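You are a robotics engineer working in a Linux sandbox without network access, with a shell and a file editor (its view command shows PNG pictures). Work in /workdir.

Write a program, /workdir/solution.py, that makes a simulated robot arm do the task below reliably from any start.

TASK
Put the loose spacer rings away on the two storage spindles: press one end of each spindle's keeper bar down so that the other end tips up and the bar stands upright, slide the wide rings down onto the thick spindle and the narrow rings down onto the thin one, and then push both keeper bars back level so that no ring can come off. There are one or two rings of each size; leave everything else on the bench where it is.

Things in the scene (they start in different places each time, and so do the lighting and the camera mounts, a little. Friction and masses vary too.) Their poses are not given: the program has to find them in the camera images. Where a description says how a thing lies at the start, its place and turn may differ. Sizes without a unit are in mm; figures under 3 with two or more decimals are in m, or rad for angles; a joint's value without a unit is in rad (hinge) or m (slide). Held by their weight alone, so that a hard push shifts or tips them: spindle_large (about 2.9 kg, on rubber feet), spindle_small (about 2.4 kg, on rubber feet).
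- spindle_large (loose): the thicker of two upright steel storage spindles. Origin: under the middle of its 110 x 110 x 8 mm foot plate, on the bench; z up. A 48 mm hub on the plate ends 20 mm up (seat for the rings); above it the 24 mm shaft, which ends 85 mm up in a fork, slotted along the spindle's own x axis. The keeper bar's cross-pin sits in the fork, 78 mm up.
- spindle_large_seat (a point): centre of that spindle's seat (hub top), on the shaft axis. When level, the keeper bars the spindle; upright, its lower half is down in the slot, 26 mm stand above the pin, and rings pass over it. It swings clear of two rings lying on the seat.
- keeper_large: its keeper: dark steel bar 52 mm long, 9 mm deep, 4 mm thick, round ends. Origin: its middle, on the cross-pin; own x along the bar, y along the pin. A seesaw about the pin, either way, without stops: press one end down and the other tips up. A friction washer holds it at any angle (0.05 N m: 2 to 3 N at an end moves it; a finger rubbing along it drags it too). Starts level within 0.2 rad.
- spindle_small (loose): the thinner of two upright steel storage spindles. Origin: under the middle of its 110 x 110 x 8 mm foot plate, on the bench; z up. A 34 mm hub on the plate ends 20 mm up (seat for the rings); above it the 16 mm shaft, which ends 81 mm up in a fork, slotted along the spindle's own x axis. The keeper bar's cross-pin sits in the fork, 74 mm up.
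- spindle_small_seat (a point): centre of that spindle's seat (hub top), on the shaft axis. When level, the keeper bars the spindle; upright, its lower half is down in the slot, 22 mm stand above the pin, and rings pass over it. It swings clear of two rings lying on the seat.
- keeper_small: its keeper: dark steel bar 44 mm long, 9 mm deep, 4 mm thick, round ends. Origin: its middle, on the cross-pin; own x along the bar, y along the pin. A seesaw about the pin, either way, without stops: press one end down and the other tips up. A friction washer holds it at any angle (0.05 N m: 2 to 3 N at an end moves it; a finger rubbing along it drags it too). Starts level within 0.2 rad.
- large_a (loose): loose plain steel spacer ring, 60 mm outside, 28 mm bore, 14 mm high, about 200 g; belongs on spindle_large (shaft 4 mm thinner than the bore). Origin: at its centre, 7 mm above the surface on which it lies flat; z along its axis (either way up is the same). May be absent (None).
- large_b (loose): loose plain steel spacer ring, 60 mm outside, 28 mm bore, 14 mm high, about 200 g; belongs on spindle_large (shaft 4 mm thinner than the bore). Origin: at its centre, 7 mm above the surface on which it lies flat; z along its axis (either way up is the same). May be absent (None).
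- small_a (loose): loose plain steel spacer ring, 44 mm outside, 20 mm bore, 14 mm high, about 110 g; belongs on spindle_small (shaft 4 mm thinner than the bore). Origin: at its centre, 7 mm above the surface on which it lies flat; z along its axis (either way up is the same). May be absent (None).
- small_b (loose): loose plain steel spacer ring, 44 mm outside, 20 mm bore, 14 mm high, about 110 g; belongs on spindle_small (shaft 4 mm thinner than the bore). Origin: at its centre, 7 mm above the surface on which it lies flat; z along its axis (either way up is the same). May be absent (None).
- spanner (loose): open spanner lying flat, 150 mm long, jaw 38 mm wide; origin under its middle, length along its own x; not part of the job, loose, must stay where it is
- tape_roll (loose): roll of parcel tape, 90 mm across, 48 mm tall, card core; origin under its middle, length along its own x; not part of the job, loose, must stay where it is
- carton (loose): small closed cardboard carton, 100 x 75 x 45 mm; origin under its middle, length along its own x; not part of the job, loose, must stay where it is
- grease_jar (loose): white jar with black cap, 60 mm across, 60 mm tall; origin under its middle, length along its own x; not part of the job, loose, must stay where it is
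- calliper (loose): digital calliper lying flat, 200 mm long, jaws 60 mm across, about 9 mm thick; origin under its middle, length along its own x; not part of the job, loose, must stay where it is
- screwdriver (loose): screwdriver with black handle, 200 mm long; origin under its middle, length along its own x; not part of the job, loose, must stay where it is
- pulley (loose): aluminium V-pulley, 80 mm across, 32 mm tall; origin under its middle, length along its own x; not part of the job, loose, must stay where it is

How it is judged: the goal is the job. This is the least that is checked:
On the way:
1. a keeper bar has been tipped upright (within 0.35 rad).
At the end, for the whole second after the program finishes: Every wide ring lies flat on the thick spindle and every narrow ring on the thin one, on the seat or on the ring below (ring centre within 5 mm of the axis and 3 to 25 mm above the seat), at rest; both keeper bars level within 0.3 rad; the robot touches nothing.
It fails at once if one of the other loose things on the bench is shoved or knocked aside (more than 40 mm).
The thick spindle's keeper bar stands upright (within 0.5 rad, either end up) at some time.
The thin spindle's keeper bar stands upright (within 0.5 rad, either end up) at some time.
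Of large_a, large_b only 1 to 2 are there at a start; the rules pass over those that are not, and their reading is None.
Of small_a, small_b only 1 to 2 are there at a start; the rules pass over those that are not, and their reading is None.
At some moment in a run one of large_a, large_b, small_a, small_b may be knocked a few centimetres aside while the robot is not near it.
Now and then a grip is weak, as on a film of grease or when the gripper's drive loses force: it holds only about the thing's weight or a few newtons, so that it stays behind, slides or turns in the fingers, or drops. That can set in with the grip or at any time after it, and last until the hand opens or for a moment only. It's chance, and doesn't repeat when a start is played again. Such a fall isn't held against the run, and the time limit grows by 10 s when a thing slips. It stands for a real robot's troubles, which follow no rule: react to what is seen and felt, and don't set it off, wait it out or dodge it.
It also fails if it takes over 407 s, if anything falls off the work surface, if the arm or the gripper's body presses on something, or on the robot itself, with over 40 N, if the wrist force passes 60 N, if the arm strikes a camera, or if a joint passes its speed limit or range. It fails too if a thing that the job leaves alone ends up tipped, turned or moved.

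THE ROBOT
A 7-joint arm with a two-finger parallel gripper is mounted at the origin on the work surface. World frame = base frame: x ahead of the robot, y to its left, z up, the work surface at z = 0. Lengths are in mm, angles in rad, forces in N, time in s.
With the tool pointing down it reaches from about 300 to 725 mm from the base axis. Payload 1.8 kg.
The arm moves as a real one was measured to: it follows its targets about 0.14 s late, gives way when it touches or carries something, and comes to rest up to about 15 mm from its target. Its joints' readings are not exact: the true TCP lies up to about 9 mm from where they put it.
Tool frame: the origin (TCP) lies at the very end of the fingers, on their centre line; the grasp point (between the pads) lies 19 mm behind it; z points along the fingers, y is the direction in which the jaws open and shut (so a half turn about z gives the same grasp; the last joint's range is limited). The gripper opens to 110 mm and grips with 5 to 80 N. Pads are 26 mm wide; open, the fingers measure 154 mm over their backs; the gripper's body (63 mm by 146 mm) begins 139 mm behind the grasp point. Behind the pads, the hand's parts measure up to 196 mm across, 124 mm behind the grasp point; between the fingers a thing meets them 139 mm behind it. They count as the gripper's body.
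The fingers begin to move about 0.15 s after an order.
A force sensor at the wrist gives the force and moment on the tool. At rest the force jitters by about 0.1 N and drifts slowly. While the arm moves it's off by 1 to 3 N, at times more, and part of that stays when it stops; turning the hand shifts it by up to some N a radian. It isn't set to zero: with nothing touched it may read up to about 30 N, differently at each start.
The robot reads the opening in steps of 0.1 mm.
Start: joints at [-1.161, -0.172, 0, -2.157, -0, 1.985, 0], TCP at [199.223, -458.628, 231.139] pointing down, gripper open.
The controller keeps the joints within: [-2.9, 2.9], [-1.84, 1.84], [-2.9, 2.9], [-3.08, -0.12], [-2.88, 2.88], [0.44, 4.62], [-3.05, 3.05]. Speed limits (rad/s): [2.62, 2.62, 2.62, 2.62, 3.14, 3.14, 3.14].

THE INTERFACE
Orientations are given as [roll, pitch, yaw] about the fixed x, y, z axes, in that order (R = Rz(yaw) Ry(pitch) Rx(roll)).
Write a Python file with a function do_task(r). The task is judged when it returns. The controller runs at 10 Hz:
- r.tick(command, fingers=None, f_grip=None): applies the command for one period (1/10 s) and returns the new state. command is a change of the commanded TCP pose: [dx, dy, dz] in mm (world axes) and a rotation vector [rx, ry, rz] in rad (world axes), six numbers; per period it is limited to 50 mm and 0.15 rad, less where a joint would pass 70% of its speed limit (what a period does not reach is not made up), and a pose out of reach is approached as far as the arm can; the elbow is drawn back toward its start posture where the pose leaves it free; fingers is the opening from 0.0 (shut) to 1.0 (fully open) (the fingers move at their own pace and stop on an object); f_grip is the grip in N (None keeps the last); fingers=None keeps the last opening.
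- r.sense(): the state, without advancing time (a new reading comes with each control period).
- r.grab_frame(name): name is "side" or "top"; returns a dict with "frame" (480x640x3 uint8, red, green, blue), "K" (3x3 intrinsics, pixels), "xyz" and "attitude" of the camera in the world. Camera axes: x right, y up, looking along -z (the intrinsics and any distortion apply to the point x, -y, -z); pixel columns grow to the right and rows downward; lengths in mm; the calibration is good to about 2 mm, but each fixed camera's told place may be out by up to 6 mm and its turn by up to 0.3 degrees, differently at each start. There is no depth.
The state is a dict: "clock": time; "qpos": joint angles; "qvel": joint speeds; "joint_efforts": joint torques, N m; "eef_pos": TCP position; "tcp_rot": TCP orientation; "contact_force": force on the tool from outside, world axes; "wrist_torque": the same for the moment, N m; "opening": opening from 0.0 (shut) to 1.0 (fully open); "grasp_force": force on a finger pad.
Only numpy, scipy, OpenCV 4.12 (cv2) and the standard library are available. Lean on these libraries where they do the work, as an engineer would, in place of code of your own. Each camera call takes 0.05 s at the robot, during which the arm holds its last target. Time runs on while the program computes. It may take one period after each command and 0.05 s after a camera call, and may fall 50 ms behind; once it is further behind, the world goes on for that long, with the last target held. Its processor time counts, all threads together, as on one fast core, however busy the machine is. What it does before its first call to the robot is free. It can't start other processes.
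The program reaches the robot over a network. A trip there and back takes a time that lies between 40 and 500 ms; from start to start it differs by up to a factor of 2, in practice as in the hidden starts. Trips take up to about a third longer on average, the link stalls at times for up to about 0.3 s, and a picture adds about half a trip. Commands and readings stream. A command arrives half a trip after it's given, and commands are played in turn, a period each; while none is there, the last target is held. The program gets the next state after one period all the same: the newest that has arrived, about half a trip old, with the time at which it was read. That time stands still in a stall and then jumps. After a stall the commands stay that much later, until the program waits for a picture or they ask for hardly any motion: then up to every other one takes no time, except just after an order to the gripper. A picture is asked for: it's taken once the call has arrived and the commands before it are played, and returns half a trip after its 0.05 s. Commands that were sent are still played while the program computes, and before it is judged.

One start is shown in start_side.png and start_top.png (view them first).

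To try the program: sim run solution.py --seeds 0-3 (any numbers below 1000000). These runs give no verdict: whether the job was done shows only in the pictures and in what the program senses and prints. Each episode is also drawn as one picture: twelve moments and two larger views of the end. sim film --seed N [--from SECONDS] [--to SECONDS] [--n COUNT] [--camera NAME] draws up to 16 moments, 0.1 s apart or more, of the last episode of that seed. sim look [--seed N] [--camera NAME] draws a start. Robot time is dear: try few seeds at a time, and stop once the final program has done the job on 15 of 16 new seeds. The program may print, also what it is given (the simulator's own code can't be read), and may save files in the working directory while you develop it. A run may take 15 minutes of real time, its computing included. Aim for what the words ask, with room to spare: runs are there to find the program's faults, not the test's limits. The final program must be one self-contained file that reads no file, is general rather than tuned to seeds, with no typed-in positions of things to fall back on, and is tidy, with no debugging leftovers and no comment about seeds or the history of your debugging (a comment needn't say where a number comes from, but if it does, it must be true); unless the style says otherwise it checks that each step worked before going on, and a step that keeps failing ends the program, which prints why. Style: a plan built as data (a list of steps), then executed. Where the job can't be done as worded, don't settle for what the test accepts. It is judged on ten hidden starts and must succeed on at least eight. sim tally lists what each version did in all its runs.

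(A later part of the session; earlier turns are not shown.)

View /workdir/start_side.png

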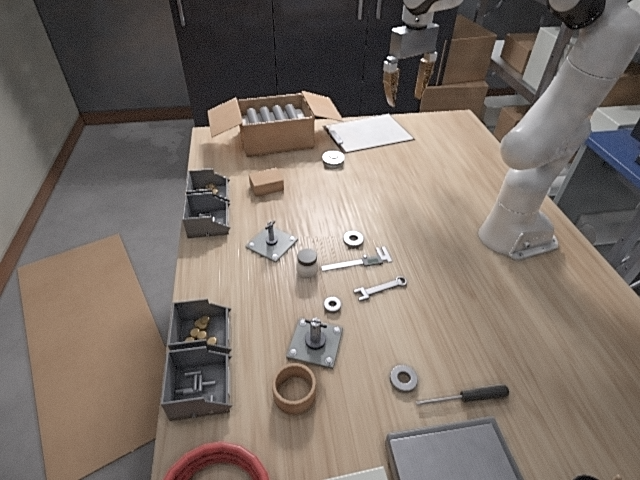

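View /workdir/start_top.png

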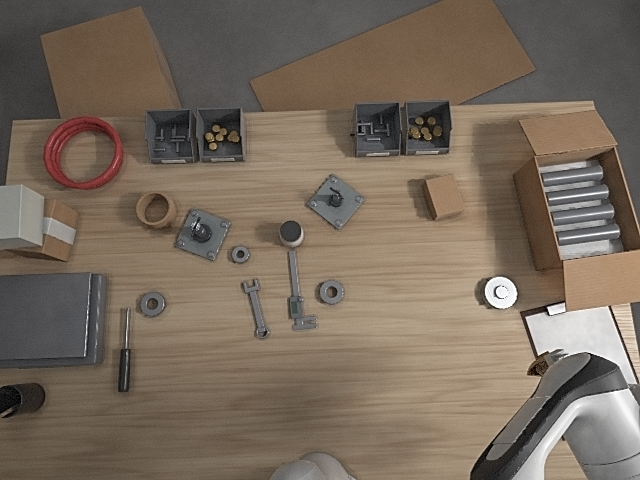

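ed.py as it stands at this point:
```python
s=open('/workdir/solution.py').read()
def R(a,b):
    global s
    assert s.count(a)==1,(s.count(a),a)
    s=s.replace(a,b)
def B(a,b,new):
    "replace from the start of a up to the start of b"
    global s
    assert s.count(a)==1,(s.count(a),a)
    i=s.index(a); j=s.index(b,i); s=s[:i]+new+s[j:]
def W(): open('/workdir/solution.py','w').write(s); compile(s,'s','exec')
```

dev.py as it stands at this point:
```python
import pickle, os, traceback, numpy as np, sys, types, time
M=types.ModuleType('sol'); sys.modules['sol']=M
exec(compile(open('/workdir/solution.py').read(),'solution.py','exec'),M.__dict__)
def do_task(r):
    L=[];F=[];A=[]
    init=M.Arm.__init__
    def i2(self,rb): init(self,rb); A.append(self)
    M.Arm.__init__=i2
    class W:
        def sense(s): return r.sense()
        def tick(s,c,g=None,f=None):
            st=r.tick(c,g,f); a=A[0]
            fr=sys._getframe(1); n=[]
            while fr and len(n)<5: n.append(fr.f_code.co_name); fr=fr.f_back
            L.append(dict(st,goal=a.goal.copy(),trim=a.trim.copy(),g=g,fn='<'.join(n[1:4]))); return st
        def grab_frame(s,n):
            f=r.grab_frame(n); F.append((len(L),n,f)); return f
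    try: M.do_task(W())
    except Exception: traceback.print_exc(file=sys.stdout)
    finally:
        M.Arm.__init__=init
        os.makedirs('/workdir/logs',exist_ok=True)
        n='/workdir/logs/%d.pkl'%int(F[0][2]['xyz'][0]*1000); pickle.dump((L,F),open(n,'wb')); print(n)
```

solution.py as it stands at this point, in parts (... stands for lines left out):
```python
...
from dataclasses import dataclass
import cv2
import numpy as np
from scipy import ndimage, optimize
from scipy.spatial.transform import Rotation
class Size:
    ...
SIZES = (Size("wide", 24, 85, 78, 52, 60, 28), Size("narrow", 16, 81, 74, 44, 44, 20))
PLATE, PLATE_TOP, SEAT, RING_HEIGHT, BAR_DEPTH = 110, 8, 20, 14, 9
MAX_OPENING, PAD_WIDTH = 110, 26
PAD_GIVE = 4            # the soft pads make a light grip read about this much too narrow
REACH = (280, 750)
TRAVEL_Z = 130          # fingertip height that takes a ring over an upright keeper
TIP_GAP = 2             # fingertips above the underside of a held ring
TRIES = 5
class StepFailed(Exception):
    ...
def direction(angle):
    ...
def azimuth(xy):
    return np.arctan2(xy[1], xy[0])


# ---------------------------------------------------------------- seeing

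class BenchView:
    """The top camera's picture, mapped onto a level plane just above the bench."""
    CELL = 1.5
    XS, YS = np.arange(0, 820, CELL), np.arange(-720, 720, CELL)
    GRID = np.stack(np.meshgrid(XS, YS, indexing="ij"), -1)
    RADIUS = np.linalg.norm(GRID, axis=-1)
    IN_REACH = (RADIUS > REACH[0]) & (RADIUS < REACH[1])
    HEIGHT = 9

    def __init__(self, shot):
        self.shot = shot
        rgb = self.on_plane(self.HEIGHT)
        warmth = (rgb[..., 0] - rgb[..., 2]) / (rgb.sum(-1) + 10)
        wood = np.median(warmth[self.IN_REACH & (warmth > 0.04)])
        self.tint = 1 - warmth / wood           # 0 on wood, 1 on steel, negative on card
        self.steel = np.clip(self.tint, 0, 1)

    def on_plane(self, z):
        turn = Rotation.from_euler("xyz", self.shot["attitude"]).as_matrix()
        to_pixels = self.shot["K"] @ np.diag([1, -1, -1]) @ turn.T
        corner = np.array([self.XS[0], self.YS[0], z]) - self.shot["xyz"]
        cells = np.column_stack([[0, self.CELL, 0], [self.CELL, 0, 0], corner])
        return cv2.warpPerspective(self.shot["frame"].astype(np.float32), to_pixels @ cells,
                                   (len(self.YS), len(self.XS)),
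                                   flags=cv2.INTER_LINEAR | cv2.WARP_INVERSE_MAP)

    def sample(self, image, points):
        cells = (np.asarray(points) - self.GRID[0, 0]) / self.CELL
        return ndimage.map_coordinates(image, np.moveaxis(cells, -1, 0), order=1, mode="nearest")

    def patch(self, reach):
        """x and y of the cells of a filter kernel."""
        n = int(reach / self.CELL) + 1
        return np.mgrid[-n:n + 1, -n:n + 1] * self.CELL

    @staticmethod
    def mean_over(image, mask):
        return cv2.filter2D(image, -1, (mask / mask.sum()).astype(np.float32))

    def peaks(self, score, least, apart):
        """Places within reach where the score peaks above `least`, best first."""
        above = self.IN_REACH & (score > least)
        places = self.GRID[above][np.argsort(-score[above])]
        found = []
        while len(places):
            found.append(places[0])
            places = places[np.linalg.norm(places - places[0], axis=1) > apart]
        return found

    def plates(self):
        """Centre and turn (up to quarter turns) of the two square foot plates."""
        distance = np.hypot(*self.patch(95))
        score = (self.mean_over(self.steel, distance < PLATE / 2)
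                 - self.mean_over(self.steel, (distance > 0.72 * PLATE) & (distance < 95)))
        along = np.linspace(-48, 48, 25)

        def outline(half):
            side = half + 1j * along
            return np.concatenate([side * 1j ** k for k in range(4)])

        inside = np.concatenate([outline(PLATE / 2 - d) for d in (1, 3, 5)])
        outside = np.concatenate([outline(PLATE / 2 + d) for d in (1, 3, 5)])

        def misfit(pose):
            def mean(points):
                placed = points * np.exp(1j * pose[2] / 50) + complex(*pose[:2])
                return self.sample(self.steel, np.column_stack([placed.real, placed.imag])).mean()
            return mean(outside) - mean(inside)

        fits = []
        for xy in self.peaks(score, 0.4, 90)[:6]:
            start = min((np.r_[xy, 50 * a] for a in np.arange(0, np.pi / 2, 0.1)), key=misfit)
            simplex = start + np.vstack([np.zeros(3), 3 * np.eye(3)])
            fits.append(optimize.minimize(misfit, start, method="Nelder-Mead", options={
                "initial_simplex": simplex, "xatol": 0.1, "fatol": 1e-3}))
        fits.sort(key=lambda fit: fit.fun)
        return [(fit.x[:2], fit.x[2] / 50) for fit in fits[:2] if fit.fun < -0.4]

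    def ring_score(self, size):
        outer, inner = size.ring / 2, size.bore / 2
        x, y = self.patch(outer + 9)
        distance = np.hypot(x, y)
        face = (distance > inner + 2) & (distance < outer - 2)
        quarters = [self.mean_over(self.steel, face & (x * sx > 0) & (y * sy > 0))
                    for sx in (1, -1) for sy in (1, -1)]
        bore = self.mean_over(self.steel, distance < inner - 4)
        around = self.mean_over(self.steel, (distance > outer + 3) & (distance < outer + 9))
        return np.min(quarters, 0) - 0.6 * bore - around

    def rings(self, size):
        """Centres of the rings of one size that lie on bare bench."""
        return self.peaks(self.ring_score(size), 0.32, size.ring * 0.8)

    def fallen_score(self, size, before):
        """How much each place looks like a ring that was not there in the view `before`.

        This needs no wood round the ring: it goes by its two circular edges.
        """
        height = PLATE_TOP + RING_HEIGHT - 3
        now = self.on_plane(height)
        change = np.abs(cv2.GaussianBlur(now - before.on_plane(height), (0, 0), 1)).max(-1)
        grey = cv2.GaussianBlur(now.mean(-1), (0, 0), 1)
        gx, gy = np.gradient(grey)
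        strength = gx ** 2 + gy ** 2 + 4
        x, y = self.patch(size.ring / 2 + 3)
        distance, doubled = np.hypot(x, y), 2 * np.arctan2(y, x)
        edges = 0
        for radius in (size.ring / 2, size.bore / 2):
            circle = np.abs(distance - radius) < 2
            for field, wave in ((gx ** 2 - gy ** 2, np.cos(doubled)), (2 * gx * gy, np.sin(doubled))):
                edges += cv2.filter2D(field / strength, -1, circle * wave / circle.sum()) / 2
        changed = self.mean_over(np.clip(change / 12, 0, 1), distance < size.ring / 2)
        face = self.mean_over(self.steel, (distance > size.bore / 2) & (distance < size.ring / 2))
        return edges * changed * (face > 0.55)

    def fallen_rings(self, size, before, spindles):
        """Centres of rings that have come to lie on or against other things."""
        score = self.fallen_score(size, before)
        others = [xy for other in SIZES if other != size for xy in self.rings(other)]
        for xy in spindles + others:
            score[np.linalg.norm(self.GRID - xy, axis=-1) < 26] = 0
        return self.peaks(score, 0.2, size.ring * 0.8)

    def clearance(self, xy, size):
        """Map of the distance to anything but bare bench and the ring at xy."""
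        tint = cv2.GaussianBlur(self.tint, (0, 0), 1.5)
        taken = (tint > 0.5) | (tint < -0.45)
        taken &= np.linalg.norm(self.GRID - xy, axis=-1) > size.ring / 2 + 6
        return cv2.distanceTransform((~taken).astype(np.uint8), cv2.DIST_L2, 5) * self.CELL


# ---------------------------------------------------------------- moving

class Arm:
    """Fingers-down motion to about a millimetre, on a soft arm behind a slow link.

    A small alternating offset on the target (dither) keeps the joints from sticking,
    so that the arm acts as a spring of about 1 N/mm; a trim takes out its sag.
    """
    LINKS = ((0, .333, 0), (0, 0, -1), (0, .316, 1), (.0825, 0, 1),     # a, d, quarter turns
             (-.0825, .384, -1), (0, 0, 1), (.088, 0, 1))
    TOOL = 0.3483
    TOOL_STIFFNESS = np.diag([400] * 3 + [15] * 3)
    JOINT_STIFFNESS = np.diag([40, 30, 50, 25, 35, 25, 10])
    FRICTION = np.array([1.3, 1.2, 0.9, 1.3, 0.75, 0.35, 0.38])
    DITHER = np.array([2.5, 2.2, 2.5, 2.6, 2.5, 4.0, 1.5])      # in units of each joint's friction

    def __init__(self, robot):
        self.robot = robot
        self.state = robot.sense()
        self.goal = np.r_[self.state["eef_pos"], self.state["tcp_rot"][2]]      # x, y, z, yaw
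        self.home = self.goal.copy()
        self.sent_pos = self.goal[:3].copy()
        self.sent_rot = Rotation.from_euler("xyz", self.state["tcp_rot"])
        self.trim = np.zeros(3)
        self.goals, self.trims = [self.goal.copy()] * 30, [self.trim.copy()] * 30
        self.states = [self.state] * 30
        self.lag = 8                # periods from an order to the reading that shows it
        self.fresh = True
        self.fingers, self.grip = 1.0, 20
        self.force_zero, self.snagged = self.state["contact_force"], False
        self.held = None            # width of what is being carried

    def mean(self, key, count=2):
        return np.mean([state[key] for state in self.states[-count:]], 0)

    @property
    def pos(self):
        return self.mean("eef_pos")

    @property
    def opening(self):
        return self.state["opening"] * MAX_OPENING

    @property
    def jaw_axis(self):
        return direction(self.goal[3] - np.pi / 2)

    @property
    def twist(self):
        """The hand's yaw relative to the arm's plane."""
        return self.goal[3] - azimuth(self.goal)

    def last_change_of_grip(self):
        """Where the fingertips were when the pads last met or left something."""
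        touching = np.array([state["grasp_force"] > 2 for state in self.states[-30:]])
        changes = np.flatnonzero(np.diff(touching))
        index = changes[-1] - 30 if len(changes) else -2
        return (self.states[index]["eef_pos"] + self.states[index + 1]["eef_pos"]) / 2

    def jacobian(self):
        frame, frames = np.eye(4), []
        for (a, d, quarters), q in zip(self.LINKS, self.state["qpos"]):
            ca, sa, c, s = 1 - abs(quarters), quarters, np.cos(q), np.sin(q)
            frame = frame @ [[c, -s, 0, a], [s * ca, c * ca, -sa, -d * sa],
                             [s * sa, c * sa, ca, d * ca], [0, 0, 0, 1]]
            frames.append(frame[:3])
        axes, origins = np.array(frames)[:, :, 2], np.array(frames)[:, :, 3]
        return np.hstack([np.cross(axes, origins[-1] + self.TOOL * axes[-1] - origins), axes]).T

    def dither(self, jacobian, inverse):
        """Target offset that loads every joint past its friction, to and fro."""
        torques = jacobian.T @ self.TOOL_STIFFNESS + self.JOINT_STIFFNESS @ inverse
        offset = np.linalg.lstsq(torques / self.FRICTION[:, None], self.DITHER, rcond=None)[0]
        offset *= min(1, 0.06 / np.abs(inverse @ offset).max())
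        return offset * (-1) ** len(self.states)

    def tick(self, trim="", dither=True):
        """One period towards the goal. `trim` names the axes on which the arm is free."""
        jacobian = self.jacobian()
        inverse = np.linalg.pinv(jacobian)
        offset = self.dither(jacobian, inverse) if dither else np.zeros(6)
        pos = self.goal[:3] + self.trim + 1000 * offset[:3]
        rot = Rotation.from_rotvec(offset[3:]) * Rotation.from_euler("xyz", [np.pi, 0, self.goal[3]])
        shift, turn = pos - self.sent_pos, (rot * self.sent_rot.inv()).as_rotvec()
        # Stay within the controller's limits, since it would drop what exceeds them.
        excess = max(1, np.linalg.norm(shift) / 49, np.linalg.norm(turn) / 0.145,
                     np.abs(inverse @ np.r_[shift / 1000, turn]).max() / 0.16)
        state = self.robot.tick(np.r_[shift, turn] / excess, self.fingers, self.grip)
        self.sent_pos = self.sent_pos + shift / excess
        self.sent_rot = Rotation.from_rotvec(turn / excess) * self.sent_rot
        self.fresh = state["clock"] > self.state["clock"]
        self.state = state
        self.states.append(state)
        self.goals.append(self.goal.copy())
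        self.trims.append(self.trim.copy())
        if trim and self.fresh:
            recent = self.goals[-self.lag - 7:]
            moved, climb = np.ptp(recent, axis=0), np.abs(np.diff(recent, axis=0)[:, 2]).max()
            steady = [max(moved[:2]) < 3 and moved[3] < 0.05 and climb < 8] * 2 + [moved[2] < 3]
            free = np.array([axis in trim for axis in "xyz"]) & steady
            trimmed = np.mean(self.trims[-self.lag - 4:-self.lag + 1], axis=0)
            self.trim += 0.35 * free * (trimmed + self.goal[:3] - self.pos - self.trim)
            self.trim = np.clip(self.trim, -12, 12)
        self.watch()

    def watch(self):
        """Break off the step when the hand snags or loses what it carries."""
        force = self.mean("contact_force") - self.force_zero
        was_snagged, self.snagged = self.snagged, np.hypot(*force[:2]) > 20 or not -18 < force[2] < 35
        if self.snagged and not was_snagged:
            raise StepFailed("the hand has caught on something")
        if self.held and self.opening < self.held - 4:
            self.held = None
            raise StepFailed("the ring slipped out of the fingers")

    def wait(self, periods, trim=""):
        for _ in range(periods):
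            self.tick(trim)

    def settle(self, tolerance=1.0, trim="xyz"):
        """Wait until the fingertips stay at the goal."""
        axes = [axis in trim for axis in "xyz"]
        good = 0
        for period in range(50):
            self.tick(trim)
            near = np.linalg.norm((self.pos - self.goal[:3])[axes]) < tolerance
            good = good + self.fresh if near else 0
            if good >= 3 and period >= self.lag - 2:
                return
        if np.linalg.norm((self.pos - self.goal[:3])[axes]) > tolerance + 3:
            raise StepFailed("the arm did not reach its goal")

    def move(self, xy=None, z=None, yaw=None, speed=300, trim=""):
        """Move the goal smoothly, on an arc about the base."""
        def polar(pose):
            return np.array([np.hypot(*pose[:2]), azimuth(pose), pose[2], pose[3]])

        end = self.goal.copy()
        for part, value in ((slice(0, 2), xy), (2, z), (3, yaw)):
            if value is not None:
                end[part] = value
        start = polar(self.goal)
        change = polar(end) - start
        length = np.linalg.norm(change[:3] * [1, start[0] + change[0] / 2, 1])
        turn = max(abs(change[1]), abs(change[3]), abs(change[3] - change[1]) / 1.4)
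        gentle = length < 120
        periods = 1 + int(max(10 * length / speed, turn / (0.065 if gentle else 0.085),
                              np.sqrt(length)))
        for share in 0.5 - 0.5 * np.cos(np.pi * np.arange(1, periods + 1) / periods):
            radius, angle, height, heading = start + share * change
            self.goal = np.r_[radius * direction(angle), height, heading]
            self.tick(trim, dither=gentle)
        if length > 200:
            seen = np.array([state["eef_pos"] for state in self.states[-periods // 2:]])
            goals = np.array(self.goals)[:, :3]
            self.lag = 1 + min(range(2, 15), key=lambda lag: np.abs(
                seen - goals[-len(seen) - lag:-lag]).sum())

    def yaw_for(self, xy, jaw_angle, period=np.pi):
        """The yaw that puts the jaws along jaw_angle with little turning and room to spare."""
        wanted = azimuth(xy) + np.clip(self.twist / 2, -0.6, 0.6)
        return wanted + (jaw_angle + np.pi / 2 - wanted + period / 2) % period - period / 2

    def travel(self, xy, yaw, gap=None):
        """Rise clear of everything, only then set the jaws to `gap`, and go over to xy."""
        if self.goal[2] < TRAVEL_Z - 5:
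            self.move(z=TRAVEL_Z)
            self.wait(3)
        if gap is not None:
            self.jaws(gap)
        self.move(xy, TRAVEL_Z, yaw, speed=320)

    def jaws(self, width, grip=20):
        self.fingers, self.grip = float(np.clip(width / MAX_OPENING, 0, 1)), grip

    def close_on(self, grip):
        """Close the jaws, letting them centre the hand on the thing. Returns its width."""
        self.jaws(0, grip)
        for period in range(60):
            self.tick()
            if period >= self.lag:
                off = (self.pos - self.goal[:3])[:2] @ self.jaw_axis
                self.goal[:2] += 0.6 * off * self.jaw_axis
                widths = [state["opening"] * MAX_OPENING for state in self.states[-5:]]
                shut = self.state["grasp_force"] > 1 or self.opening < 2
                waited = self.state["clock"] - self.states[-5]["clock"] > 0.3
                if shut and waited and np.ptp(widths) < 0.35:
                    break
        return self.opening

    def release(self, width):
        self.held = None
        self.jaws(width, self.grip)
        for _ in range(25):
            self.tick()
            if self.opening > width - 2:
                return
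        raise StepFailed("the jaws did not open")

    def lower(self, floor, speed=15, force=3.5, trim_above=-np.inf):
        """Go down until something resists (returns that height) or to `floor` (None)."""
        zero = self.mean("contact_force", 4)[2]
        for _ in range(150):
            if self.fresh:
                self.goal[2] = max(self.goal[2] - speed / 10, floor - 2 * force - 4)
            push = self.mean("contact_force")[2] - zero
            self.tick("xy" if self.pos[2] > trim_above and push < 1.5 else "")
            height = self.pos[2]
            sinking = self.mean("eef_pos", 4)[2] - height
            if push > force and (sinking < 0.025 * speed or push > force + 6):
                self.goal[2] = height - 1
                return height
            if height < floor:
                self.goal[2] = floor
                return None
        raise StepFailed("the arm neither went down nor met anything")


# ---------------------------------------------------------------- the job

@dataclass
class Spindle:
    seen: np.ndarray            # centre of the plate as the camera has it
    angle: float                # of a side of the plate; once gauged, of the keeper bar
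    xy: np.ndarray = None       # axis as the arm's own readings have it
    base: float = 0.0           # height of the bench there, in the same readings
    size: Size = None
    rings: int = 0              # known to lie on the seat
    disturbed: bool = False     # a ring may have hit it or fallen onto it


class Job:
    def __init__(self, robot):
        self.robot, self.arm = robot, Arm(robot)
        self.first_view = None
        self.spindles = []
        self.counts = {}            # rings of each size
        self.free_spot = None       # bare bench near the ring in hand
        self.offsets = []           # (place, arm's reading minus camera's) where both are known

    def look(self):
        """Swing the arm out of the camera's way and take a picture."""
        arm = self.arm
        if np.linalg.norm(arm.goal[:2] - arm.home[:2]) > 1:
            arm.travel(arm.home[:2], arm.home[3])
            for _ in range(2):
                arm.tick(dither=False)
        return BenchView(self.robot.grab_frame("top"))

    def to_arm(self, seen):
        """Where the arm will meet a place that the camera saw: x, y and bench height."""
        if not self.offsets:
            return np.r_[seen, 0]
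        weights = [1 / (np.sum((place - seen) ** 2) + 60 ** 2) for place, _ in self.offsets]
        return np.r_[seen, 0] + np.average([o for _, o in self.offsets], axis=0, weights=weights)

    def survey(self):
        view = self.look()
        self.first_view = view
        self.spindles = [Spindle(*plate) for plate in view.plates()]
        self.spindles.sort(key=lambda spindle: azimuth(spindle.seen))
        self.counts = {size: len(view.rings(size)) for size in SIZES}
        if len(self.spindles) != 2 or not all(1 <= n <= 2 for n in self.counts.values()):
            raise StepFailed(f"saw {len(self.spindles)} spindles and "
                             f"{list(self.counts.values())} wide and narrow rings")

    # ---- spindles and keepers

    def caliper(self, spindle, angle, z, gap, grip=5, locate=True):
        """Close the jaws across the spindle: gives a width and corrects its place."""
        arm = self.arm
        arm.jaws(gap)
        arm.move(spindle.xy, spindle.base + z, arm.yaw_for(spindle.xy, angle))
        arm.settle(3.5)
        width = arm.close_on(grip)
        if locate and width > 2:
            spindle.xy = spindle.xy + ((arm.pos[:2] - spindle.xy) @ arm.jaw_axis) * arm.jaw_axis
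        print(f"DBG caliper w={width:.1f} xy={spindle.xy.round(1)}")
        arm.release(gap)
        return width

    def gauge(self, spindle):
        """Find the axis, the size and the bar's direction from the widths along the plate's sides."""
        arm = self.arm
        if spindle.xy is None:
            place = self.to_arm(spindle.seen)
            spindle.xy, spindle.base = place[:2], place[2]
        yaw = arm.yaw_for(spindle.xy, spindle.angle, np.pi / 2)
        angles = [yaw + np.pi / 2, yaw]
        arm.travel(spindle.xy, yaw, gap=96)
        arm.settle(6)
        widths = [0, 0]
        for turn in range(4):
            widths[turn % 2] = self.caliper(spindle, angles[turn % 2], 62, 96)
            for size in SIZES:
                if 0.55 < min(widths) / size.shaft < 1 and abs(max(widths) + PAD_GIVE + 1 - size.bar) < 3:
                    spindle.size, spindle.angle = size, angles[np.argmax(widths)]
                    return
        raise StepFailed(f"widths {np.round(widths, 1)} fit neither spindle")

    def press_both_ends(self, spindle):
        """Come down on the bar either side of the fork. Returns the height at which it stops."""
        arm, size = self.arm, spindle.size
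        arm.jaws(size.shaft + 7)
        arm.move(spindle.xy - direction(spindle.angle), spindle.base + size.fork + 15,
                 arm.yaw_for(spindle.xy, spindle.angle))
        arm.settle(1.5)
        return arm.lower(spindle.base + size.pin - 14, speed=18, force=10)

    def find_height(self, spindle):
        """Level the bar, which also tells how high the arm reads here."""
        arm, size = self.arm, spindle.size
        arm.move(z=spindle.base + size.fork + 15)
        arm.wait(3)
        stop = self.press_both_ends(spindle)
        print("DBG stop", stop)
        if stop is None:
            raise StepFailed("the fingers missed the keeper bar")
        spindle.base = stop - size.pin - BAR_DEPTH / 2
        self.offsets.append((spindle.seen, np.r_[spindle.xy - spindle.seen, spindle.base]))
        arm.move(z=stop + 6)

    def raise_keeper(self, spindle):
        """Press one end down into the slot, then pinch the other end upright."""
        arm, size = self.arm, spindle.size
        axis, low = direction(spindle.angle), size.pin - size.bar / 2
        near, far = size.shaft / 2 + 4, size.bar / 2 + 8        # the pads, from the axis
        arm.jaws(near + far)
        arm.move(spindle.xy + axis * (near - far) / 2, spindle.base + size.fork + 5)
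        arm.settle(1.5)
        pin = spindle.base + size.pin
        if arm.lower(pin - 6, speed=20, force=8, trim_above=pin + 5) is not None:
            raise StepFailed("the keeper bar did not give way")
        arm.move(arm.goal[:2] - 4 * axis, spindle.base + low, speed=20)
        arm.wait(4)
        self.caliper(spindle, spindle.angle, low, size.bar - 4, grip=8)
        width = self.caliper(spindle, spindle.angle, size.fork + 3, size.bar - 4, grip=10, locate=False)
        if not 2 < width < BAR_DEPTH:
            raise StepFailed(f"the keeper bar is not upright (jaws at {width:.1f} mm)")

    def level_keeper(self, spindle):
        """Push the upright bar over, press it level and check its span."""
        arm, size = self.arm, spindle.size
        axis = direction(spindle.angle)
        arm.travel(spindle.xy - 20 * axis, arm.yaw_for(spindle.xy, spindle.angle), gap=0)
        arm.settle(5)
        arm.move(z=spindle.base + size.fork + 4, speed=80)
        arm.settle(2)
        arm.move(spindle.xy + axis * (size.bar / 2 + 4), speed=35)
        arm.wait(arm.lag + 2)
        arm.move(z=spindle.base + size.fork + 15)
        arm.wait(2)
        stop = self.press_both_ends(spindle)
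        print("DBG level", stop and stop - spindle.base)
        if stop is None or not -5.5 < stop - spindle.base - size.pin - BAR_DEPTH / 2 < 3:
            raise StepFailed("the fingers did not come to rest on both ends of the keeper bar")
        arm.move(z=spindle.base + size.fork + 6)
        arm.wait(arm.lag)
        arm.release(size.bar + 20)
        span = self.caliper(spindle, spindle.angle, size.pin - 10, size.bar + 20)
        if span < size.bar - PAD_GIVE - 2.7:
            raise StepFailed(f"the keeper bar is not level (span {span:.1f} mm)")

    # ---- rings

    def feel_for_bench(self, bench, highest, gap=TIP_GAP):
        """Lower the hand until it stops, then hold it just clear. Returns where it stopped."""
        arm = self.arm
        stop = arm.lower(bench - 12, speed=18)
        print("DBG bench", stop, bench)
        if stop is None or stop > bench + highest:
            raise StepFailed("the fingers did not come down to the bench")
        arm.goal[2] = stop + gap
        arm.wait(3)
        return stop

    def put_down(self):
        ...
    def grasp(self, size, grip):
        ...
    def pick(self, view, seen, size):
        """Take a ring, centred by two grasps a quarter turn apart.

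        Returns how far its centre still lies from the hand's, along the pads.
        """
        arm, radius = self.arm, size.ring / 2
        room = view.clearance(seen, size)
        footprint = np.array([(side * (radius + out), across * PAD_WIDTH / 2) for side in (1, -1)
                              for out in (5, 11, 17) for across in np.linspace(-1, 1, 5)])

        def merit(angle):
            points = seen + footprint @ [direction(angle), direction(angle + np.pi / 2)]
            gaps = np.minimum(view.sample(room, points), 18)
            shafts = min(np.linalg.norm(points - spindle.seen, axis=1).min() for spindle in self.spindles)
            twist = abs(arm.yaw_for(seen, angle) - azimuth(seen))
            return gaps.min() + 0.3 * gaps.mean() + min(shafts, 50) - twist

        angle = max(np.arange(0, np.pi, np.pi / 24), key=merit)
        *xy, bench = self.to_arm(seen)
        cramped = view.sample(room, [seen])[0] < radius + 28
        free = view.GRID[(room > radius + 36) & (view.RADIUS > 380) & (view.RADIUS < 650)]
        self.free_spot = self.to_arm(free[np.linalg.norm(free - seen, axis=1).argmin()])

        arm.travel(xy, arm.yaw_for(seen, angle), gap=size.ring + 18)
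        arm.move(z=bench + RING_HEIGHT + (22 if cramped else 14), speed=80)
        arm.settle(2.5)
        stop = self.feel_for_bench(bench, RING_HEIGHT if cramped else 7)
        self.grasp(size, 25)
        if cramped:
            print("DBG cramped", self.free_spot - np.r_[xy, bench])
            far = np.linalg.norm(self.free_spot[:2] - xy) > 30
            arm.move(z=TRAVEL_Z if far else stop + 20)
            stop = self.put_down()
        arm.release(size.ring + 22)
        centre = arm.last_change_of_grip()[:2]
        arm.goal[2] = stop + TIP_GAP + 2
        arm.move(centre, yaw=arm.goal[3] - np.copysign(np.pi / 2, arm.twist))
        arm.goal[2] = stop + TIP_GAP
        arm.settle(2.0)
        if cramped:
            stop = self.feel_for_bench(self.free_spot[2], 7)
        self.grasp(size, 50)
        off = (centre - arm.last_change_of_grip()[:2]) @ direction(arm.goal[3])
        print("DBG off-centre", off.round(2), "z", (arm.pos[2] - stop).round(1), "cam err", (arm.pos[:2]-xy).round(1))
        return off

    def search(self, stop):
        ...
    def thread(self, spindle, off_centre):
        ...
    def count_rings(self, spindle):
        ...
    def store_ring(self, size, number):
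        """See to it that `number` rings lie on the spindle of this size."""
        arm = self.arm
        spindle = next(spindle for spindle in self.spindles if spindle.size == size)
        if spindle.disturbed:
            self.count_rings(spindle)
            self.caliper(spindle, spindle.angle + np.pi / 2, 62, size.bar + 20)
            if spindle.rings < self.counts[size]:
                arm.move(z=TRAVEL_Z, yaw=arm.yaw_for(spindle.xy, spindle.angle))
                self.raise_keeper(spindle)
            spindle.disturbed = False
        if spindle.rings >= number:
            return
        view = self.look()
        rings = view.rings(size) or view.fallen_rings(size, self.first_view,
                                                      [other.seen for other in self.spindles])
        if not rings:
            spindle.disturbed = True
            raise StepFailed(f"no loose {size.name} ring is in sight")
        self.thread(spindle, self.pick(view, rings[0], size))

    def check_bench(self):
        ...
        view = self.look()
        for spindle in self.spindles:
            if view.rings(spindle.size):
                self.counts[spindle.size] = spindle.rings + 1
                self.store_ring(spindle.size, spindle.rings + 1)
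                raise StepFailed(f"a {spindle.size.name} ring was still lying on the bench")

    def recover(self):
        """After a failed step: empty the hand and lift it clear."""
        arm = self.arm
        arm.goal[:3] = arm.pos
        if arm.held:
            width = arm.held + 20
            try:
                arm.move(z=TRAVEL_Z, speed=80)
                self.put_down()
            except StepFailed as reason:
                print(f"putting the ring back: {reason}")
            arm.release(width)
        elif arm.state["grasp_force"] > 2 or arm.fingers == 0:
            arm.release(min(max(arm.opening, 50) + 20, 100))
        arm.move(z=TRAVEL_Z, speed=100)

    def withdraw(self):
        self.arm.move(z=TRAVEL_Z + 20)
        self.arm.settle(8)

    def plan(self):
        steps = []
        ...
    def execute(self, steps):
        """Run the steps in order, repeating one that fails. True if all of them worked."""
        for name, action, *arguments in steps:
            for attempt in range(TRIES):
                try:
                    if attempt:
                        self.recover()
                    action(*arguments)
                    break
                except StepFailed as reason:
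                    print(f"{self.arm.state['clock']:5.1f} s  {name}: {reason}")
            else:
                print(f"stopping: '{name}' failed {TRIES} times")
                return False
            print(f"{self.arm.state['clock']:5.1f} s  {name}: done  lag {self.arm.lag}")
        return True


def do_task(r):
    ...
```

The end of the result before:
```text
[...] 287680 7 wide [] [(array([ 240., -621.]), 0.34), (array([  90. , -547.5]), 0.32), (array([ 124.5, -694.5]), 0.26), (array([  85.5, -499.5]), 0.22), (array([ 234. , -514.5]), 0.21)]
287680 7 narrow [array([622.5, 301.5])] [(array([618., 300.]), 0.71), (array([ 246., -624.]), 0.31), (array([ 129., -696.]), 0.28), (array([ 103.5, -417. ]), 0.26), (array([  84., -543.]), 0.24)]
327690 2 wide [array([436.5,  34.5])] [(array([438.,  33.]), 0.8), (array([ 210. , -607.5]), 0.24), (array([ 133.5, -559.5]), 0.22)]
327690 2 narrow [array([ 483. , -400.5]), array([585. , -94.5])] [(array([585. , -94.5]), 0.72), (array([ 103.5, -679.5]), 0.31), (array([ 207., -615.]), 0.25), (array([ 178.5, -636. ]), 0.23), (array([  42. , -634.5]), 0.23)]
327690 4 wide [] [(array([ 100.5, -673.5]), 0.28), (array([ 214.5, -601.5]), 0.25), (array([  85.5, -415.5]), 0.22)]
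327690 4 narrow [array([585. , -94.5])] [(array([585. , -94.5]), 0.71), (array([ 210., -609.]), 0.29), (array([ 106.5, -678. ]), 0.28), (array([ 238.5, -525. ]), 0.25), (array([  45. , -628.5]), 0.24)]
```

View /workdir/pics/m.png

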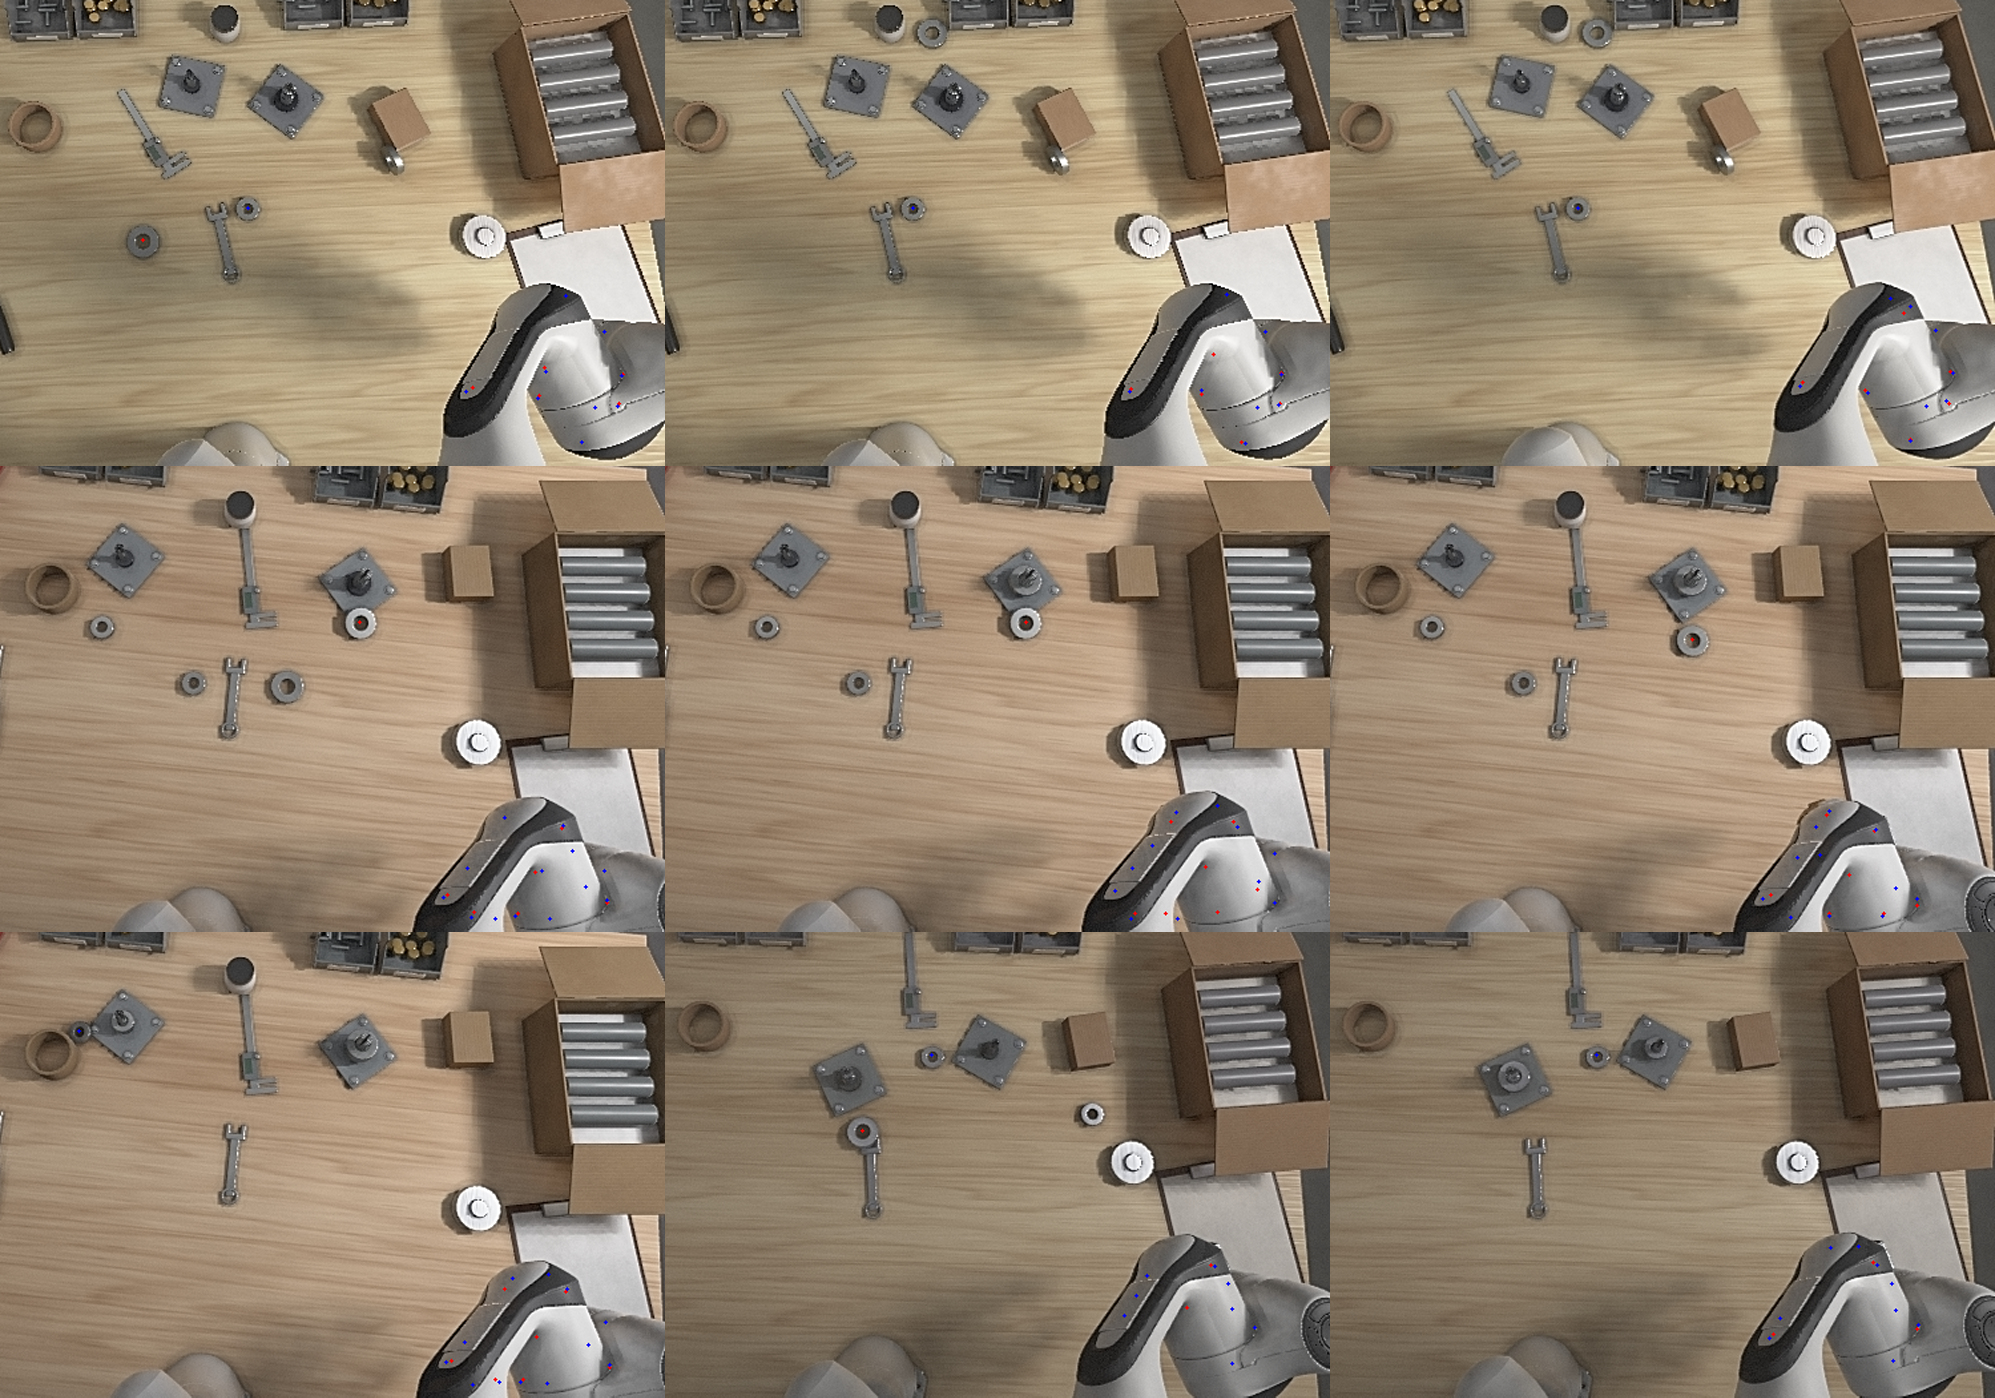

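```bash
cd /workdir; python3 - <<'E'
from ed import *
R("return self.peaks(score, 0.2, size.ring * 0.8)","return self.peaks(score, 0.45, size.ring * 0.8)")
B("    def clearance(","\n\n# ---------------------------------------------------------------- moving",'''    def clearance(self, rings):
        """Map of the distance to anything but bare bench and these (centre, size) rings."""
        tint = cv2.GaussianBlur(self.tint, (0, 0), 1.5)
        taken = (tint > 0.5) | (tint < -0.45)
        for xy, size in rings:
            taken &= np.linalg.norm(self.GRID - xy, axis=-1) > size.ring / 2 + 6
        return cv2.distanceTransform((~taken).astype(np.uint8), cv2.DIST_L2, 5) * self.CELL
''')
R("room = view.clearance(seen, size)","room = np.minimum(view.clearance([(seen, size)]), self.first_room)")
R("""        self.counts = {size: len(view.rings(size)) for size in SIZES}
""","""        rings = {size: view.rings(size) for size in SIZES}
        self.counts = {size: len(rings[size]) for size in SIZES}
        self.first_room = view.clearance([(xy, size) for size in SIZES for xy in rings[size]])
""")
R("        self.first_view = None\n","        self.first_view = None      # the bench at the start\n        self.first_room = None      # its clearance map, rings left out\n        self.attempt = 0            # failures of the current step so far\n")
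R("""            for attempt in range(TRIES):
                try:
                    if attempt:""","""            for self.attempt in range(TRIES):
                try:
                    if self.attempt:""")
R("""        stop = self.feel_for_bench(bench, RING_HEIGHT if cramped else 7)
""","""        stop = self.feel_for_bench(bench, 5 + (PLATE_TOP if by_plate else min(self.attempt, 4)))
""")
R("""        cramped = view""","""        by_plate = any(np.linalg.norm(seen - other.seen) < 0.7 * PLATE for other in self.spindles)
        cramped = view""")
R("(22 if cramped else 14)","(22 if by_plate else 14)")
R("np.clip(self.trim, -12, 12)","np.clip(self.trim, -8, 8)")
B("    def press_both_ends","    def find_height",'''    def press_both_ends(self, spindle):
        """Rest a fingertip on the bar either side of the fork. Returns the height of the stop.

        The press is light, because the thin tips dig in and snag under a hard one.
        """
        arm, size = self.arm, spindle.size
        arm.jaws(size.bar - 16)
        arm.move(spindle.xy, yaw=arm.yaw_for(spindle.xy, spindle.angle))
        arm.settle(1.5)
        return arm.lower(spindle.base + size.pin - 10, speed=11, force=4.5)

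''')
R("        arm.move(z=spindle.base + size.fork + 15)\n        arm.wait(3)\n","        arm.move(z=spindle.base + size.fork + 13)\n        arm.wait(3)\n")
B("        self.caliper(spindle, spindle.angle, low,","    # ---- rings",'''        self.caliper(spindle, spindle.angle, low, size.bar - 4, grip=8)
        if not self.pinch_upright(spindle):
            raise StepFailed("the keeper bar is not upright")

    def pinch_upright(self, spindle):
        """Pinch the bar above the fork. True if it stands flat between the pads."""
        size = spindle.size
        width = self.caliper(spindle, spindle.angle, size.fork + 3, size.bar - 4, grip=10, locate=False)
        return 2 < width < BAR_DEPTH

    def level_keeper(self, spindle):
        """Push the upright bar over, press it level and check its span."""
        arm, size = self.arm, spindle.size
        axis, radius = direction(spindle.angle), size.shaft / 2
        fork, level = spindle.base + size.fork, spindle.base + size.pin + BAR_DEPTH / 2
        arm.travel(spindle.xy - 20 * axis, arm.yaw_for(spindle.xy, spindle.angle), gap=0)
        arm.settle(5)
        arm.move(z=fork + 3, speed=80)
        arm.settle(2)
        arm.move(spindle.xy + axis * (radius + 14), speed=35)       # the arm yields about 9 mm
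        for _ in range(20):
            arm.tick()
            if (arm.pos[:2] - spindle.xy) @ axis > radius + 3:
                break
        arm.move(spindle.xy + axis * (radius + 7))
        arm.lower(level + 3, speed=11, force=6, trim_above=np.inf)
        print("DBG swept", (arm.pos[:2] - spindle.xy) @ axis - radius, arm.pos[2] - level)
        arm.move(z=fork + 9)
        arm.wait(4)
        stop = self.press_both_ends(spindle)
        print("DBG level", stop and stop - level)
        if stop is None or not -4 < stop - level < 3:
            raise StepFailed("the fingers did not come to rest on both ends of the keeper bar")
        arm.move(z=fork + 6)
        arm.wait(3)
        arm.release(size.bar + 20)
        span = self.caliper(spindle, spindle.angle, size.pin - 10, size.bar + 20)
        if span < size.bar - PAD_GIVE - 2.7:
            raise StepFailed(f"the keeper bar is not level (span {span:.1f} mm)")

''')
R("""            if spindle.rings < self.counts[size]:
                arm.move(z=TRAVEL_Z, yaw=arm.yaw_for(spindle.xy, spindle.angle))
                self.raise_keeper(spindle)
""","""            if spindle.rings < self.counts[size]:
                arm.move(z=spindle.base + size.fork + 3, yaw=arm.yaw_for(spindle.xy, spindle.angle))
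                if not self.pinch_upright(spindle):
                    self.raise_keeper(spindle)
""")
B("    def recover(self)","    def withdraw",'''    def recover(self):
        """After a failed step: empty the hand and lift it clear."""
        arm = self.arm
        arm.goal[:3], arm.trim[:2] = arm.pos, 0
        if arm.held:
            try:
                arm.move(z=TRAVEL_Z, speed=80)
                self.put_down()
            except StepFailed as reason:
                print(f"putting the ring back: {reason}")
        if arm.fingers == 0:
            arm.release(max(arm.opening, 50) + 20)
        arm.move(z=TRAVEL_Z, speed=100)
        arm.wait(3)

''')
W()
E
sed -i 's/^DROPS=.*/DROPS=[[(0,9),None,(-40,0)],[(0,9),None,(-40,0)],[(0,9),None,(-40,0)]]/' inj.py
sim run dev.py --seeds 11-14 | grep -v -e "DBG caliper w=[126]" -e "DBG off" -e gauge -e height -e "raise k.*done" -e "DBG bench" | cut -c1-100
```

```text
seed 11: ran (261.51 s, 2.92 s of it while the program computed)
  peaks (forces smoothed over 0.04 s; joint_speed as a share of its limit): {'wrist_N': 16.77, 'join
  printed:
      0.0 s  survey the bench: done  lag 8
    DBG caliper w=9.7 xy=[ 653.7 -210.9]
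    DBG caliper w=40.3 xy=[ 665.1 -206.1]
    DBG stop 82.44413313981758
    DBG caliper w=48.4 xy=[601.8 233. ]
    DBG stop 86.92770184756907
    DBG grasp 56.7 [ 512.2 -126.4    5.7] goal [ 5.080e+02 -1.252e+02  5.900e+00 -3.000e-01]
    DBG grasp 55.5 [ 509.6 -126.7    5.6] goal [ 509.8 -126.3    5.9    1.3]
    DBG thread 20.6 [0.9 0.7]
    100.6 s  store wide ring 1: done  lag 6
    DBG grasp 56.9 [489.2 311.1   6.3] goal [486.2 309.3   6.3   0.5]
    DBG grasp 55.4 [487.8 310.3   6. ] goal [487.8 310.    6.3   2.1]
    DBG thread 34.5 [1.6 1.1]
    135.5 s  store wide ring 2: done  lag 5
    DBG grasp 40.6 [ 613.7 -293.2    6.8] goal [ 613.  -293.6    7.6    0.7]
    DBG cramped [-2.70166825e+01 -1.34254425e+01  8.02896005e-03]
    DBG grasp 39.5 [ 587.4 -307.4    8.3] goal [ 586.7 -306.4    7.2   -0.9]
    DBG thread 22.9 [ 1.5 -1. ]
    178.0 s  store narrow ring 1: done  lag 5
    DBG grasp 40.6 [458.5  26.    5.3] goal [454.9  26.    5.5  -0. ]
    DBG grasp 39.6 [458.4  24.6   5.2] goal [458.4  26.    5.5   1.6]
    DBG thread 35.5 [ 1.7 -1.4]
    211.6 s  store narrow ring 2: done  lag 7
    215.9 s  check the bench: done  lag 7
    DBG swept 10.502333411252046 2.3548314729493143
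    DBG level 0.3450453905801112
    DBG caliper w=40.4 xy=[ 665.1 -206.1]
    236.5 s  level keeper 1: done  lag 5
    DBG swept 14.467235873756035 2.98171801764785
    DBG level -1.112323928040496
    DBG caliper w=48.4 xy=[601.9 233.1]
    258.0 s  level keeper 2: done  lag 6
    259.7 s  withdraw: done  lag 6
    /workdir/logs/297845.pkl
seed 12: ran (272.47 s, 3.0 s of it while the program computed)
  peaks (forces smoothed over 0.04 s; joint_speed as a share of its limit): {'wrist_N': 14.76, 'join
  printed:
      0.0 s  survey the bench: done  lag 8
    DBG caliper w=48.4 xy=[ 633.1 -205.1]
    DBG stop 87.0918936060669
    DBG caliper w=40.3 xy=[606.3 267.7]
    DBG stop 82.88757814429363
    DBG grasp 55.0 [466.5 225.8   4.6] goal [4.635e+02 2.245e+02 5.800e+00 4.000e-01]
    DBG grasp 54.9 [465.6 224.7   5.9] goal [465.4 225.1   5.8   2. ]
     89.0 s  store wide ring 1: the ring slipped out of the fingers
    DBG grasp 54.9 [554.1 -94.1   5.7] goal [ 5.513e+02 -9.370e+01  5.600e+00 -1.000e-01]
    DBG grasp 53.3 [552.2 -93.2   5.3] goal [552.1 -94.1   5.6  -1.7]
    DBG thread 19.9 [ 1.9 -0.8]
    124.0 s  store wide ring 1: done  lag 5
    DBG grasp 55.0 [422.7 195.4   4.5] goal [4.202e+02 1.944e+02 4.700e+00 4.000e-01]
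    DBG grasp 53.3 [422.9 193.8   4.4] goal [422.5 195.    4.7   2. ]
    DBG thread 33.8 [ 1.7 -0.5]
    157.1 s  store wide ring 2: done  lag 5
    DBG grasp 38.8 [ 477.5 -225.5    5.9] goal [ 4.748e+02 -2.244e+02  5.300e+00 -4.000e-01]
    DBG grasp 36.5 [ 477.3 -224.7    5.2] goal [ 476.9 -225.8    5.3   -2. ]
    DBG thread 20.1 [1.5 1.1]
    190.2 s  store narrow ring 1: done  lag 5
    DBG grasp 38.9 [529.5 135.2   5.9] goal [5.267e+02 1.344e+02 5.200e+00 3.000e-01]
    DBG grasp 36.5 [528.5 135.8   5.2] goal [528.8 134.8   5.2  -1.3]
    DBG thread 34.1 [ 1.7 -0.2]
    222.5 s  store narrow ring 2: done  lag 5
    227.1 s  check the bench: done  lag 6
    DBG swept 9.716190896881908 2.3159687849580877
    DBG level -2.405523228985899
    DBG caliper w=46.2 xy=[ 633.2 -205.1]
    247.6 s  level keeper 1: done  lag 5
    DBG swept 12.301576192691986 2.5015650801130107
    DBG level -1.9507232453901793
    DBG caliper w=38.2 xy=[602.5 268.6]
    269.1 s  level keeper 2: done  lag 6
    270.8 s  withdraw: done  lag 6
    /workdir/logs/310472.pkl
seed 13: ran (249.31 s, 2.5 s of it while the program computed)
  peaks (forces smoothed over 0.04 s; joint_speed as a share of its limit): {'wrist_N': 16.74, 'join
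  printed:
      0.0 s  survey the bench: done  lag 8
    DBG caliper w=48.0 xy=[ 611.2 -294.9]
    DBG stop 86.53998261153338
    DBG caliper w=40.4 xy=[688.7 161.2]
    DBG stop 83.40166489289334
    DBG grasp 57.0 [500.4 176.2   5.5] goal [4.981e+02 1.753e+02 6.000e+00 4.000e-01]
    DBG grasp 55.3 [499.2 174.5   6.1] goal [499.2 174.8   6.   -1.2]
    DBG thread 21.8 [ 1.3 -1.7]
    110.7 s  store wide ring 1: done  lag 7
    DBG grasp 56.5 [551.7   1.3   6. ] goal [549.2   1.3   5.9  -0. ]
    DBG cramped [-19.25462708 -39.49808687  -0.11687356]
    DBG grasp 55.7 [535.  -39.1   6.4] goal [535.1 -38.5   6.6  -1.6]
    DBG thread 36.1 [ 0.2 -1.1]
    154.8 s  store wide ring 2: done  lag 7
    DBG grasp 40.3 [471.2  23.4   4.9] goal [468.2  23.3   5.4  -0. ]
    DBG grasp 39.4 [469.7  21.4   6.6] goal [469.7  22.7   5.4   1.6]
    DBG thread 18.4 [1.4 0.7]
    189.9 s  store narrow ring 1: done  lag 8
    195.0 s  check the bench: done  lag 7
    DBG swept 9.306958052662893 2.22993122143815
    DBG level -1.2088704513782744
    DBG caliper w=46.2 xy=[ 611.3 -294.9]
    221.3 s  level keeper 1: done  lag 7
    DBG swept 6.405139917666128 2.5441604006037153
    DBG level -1.6816758796766464
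    DBG caliper w=38.2 xy=[685.8 163.3]
    245.5 s  level keeper 2: done  lag 8
    247.4 s  withdraw: done  lag 8
    /workdir/logs/325171.pkl
seed 14: ran (229.45 s, 2.62 s of it while the program computed)
  peaks (forces smoothed over 0.04 s; joint_speed as a share of its limit): {'wrist_N': 14.61, 'join
  printed:
      0.0 s  survey the bench: done  lag 8
    DBG caliper w=48.2 xy=[ 615.8 -157.5]
    DBG stop 86.85146987707313
    DBG caliper w=40.3 xy=[635.  158.4]
    DBG stop 83.04002635858535
    DBG grasp 56.2 [587.7 -37.4   5.4] goal [587.  -36.2   7.   -1. ]
    DBG cramped [-8.10162033e+01 -6.03779204e+01 -2.00031434e-02]
    DBG grasp 55.8 [510.3 -98.8   5.9] goal [ 5.098e+02 -9.900e+01  6.100e+00  5.000e-01]
    DBG thread 20.9 [ 2.1 -0.5]
    114.1 s  store wide ring 1: done  lag 5
    DBG grasp 40.2 [ 528.1 -245.9    6.7] goal [ 5.256e+02 -2.452e+02  6.500e+00 -3.000e-01]
    DBG grasp 39.6 [ 527.2 -246.2    6.5] goal [ 527.2 -246.2    6.5   -1.8]
    DBG thread 20.7 [1.5 1. ]
    147.2 s  store narrow ring 1: done  lag 5
    DBG grasp 40.4 [491.  386.7   7.2] goal [488.5 384.7   6.8   0.7]
    DBG grasp 39.5 [490.1 383.7   6.5] goal [489.8 384.2   6.8   2.2]
    DBG thread 34.5 [ 2.  -0.3]
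    179.7 s  store narrow ring 2: done  lag 5
    184.7 s  check the bench: done  lag 6
    DBG swept 13.999811321834358 2.4239074494988984
    DBG level -1.0468742100698591
    DBG caliper w=48.4 xy=[ 624.1 -157.3]
    205.5 s  level keeper 1: done  lag 5
    DBG swept 14.735499719952145 2.5808793984663225
    DBG level -0.9493692951024002
    DBG caliper w=40.4 xy=[636.8 160.1]
    226.0 s  level keeper 2: done  lag 5
    227.7 s  withdraw: done  lag 5
    /workdir/logs/322039.pkl
seed 11 drawn, picture: /workdir/pics/film_38_11.png
seed 12 drawn, picture: /workdir/pics/film_38_12.png
seed 13 drawn, picture: /workdir/pics/film_38_13.png
seed 14 drawn, picture: /workdir/pics/film_38_14.png
4 run
```

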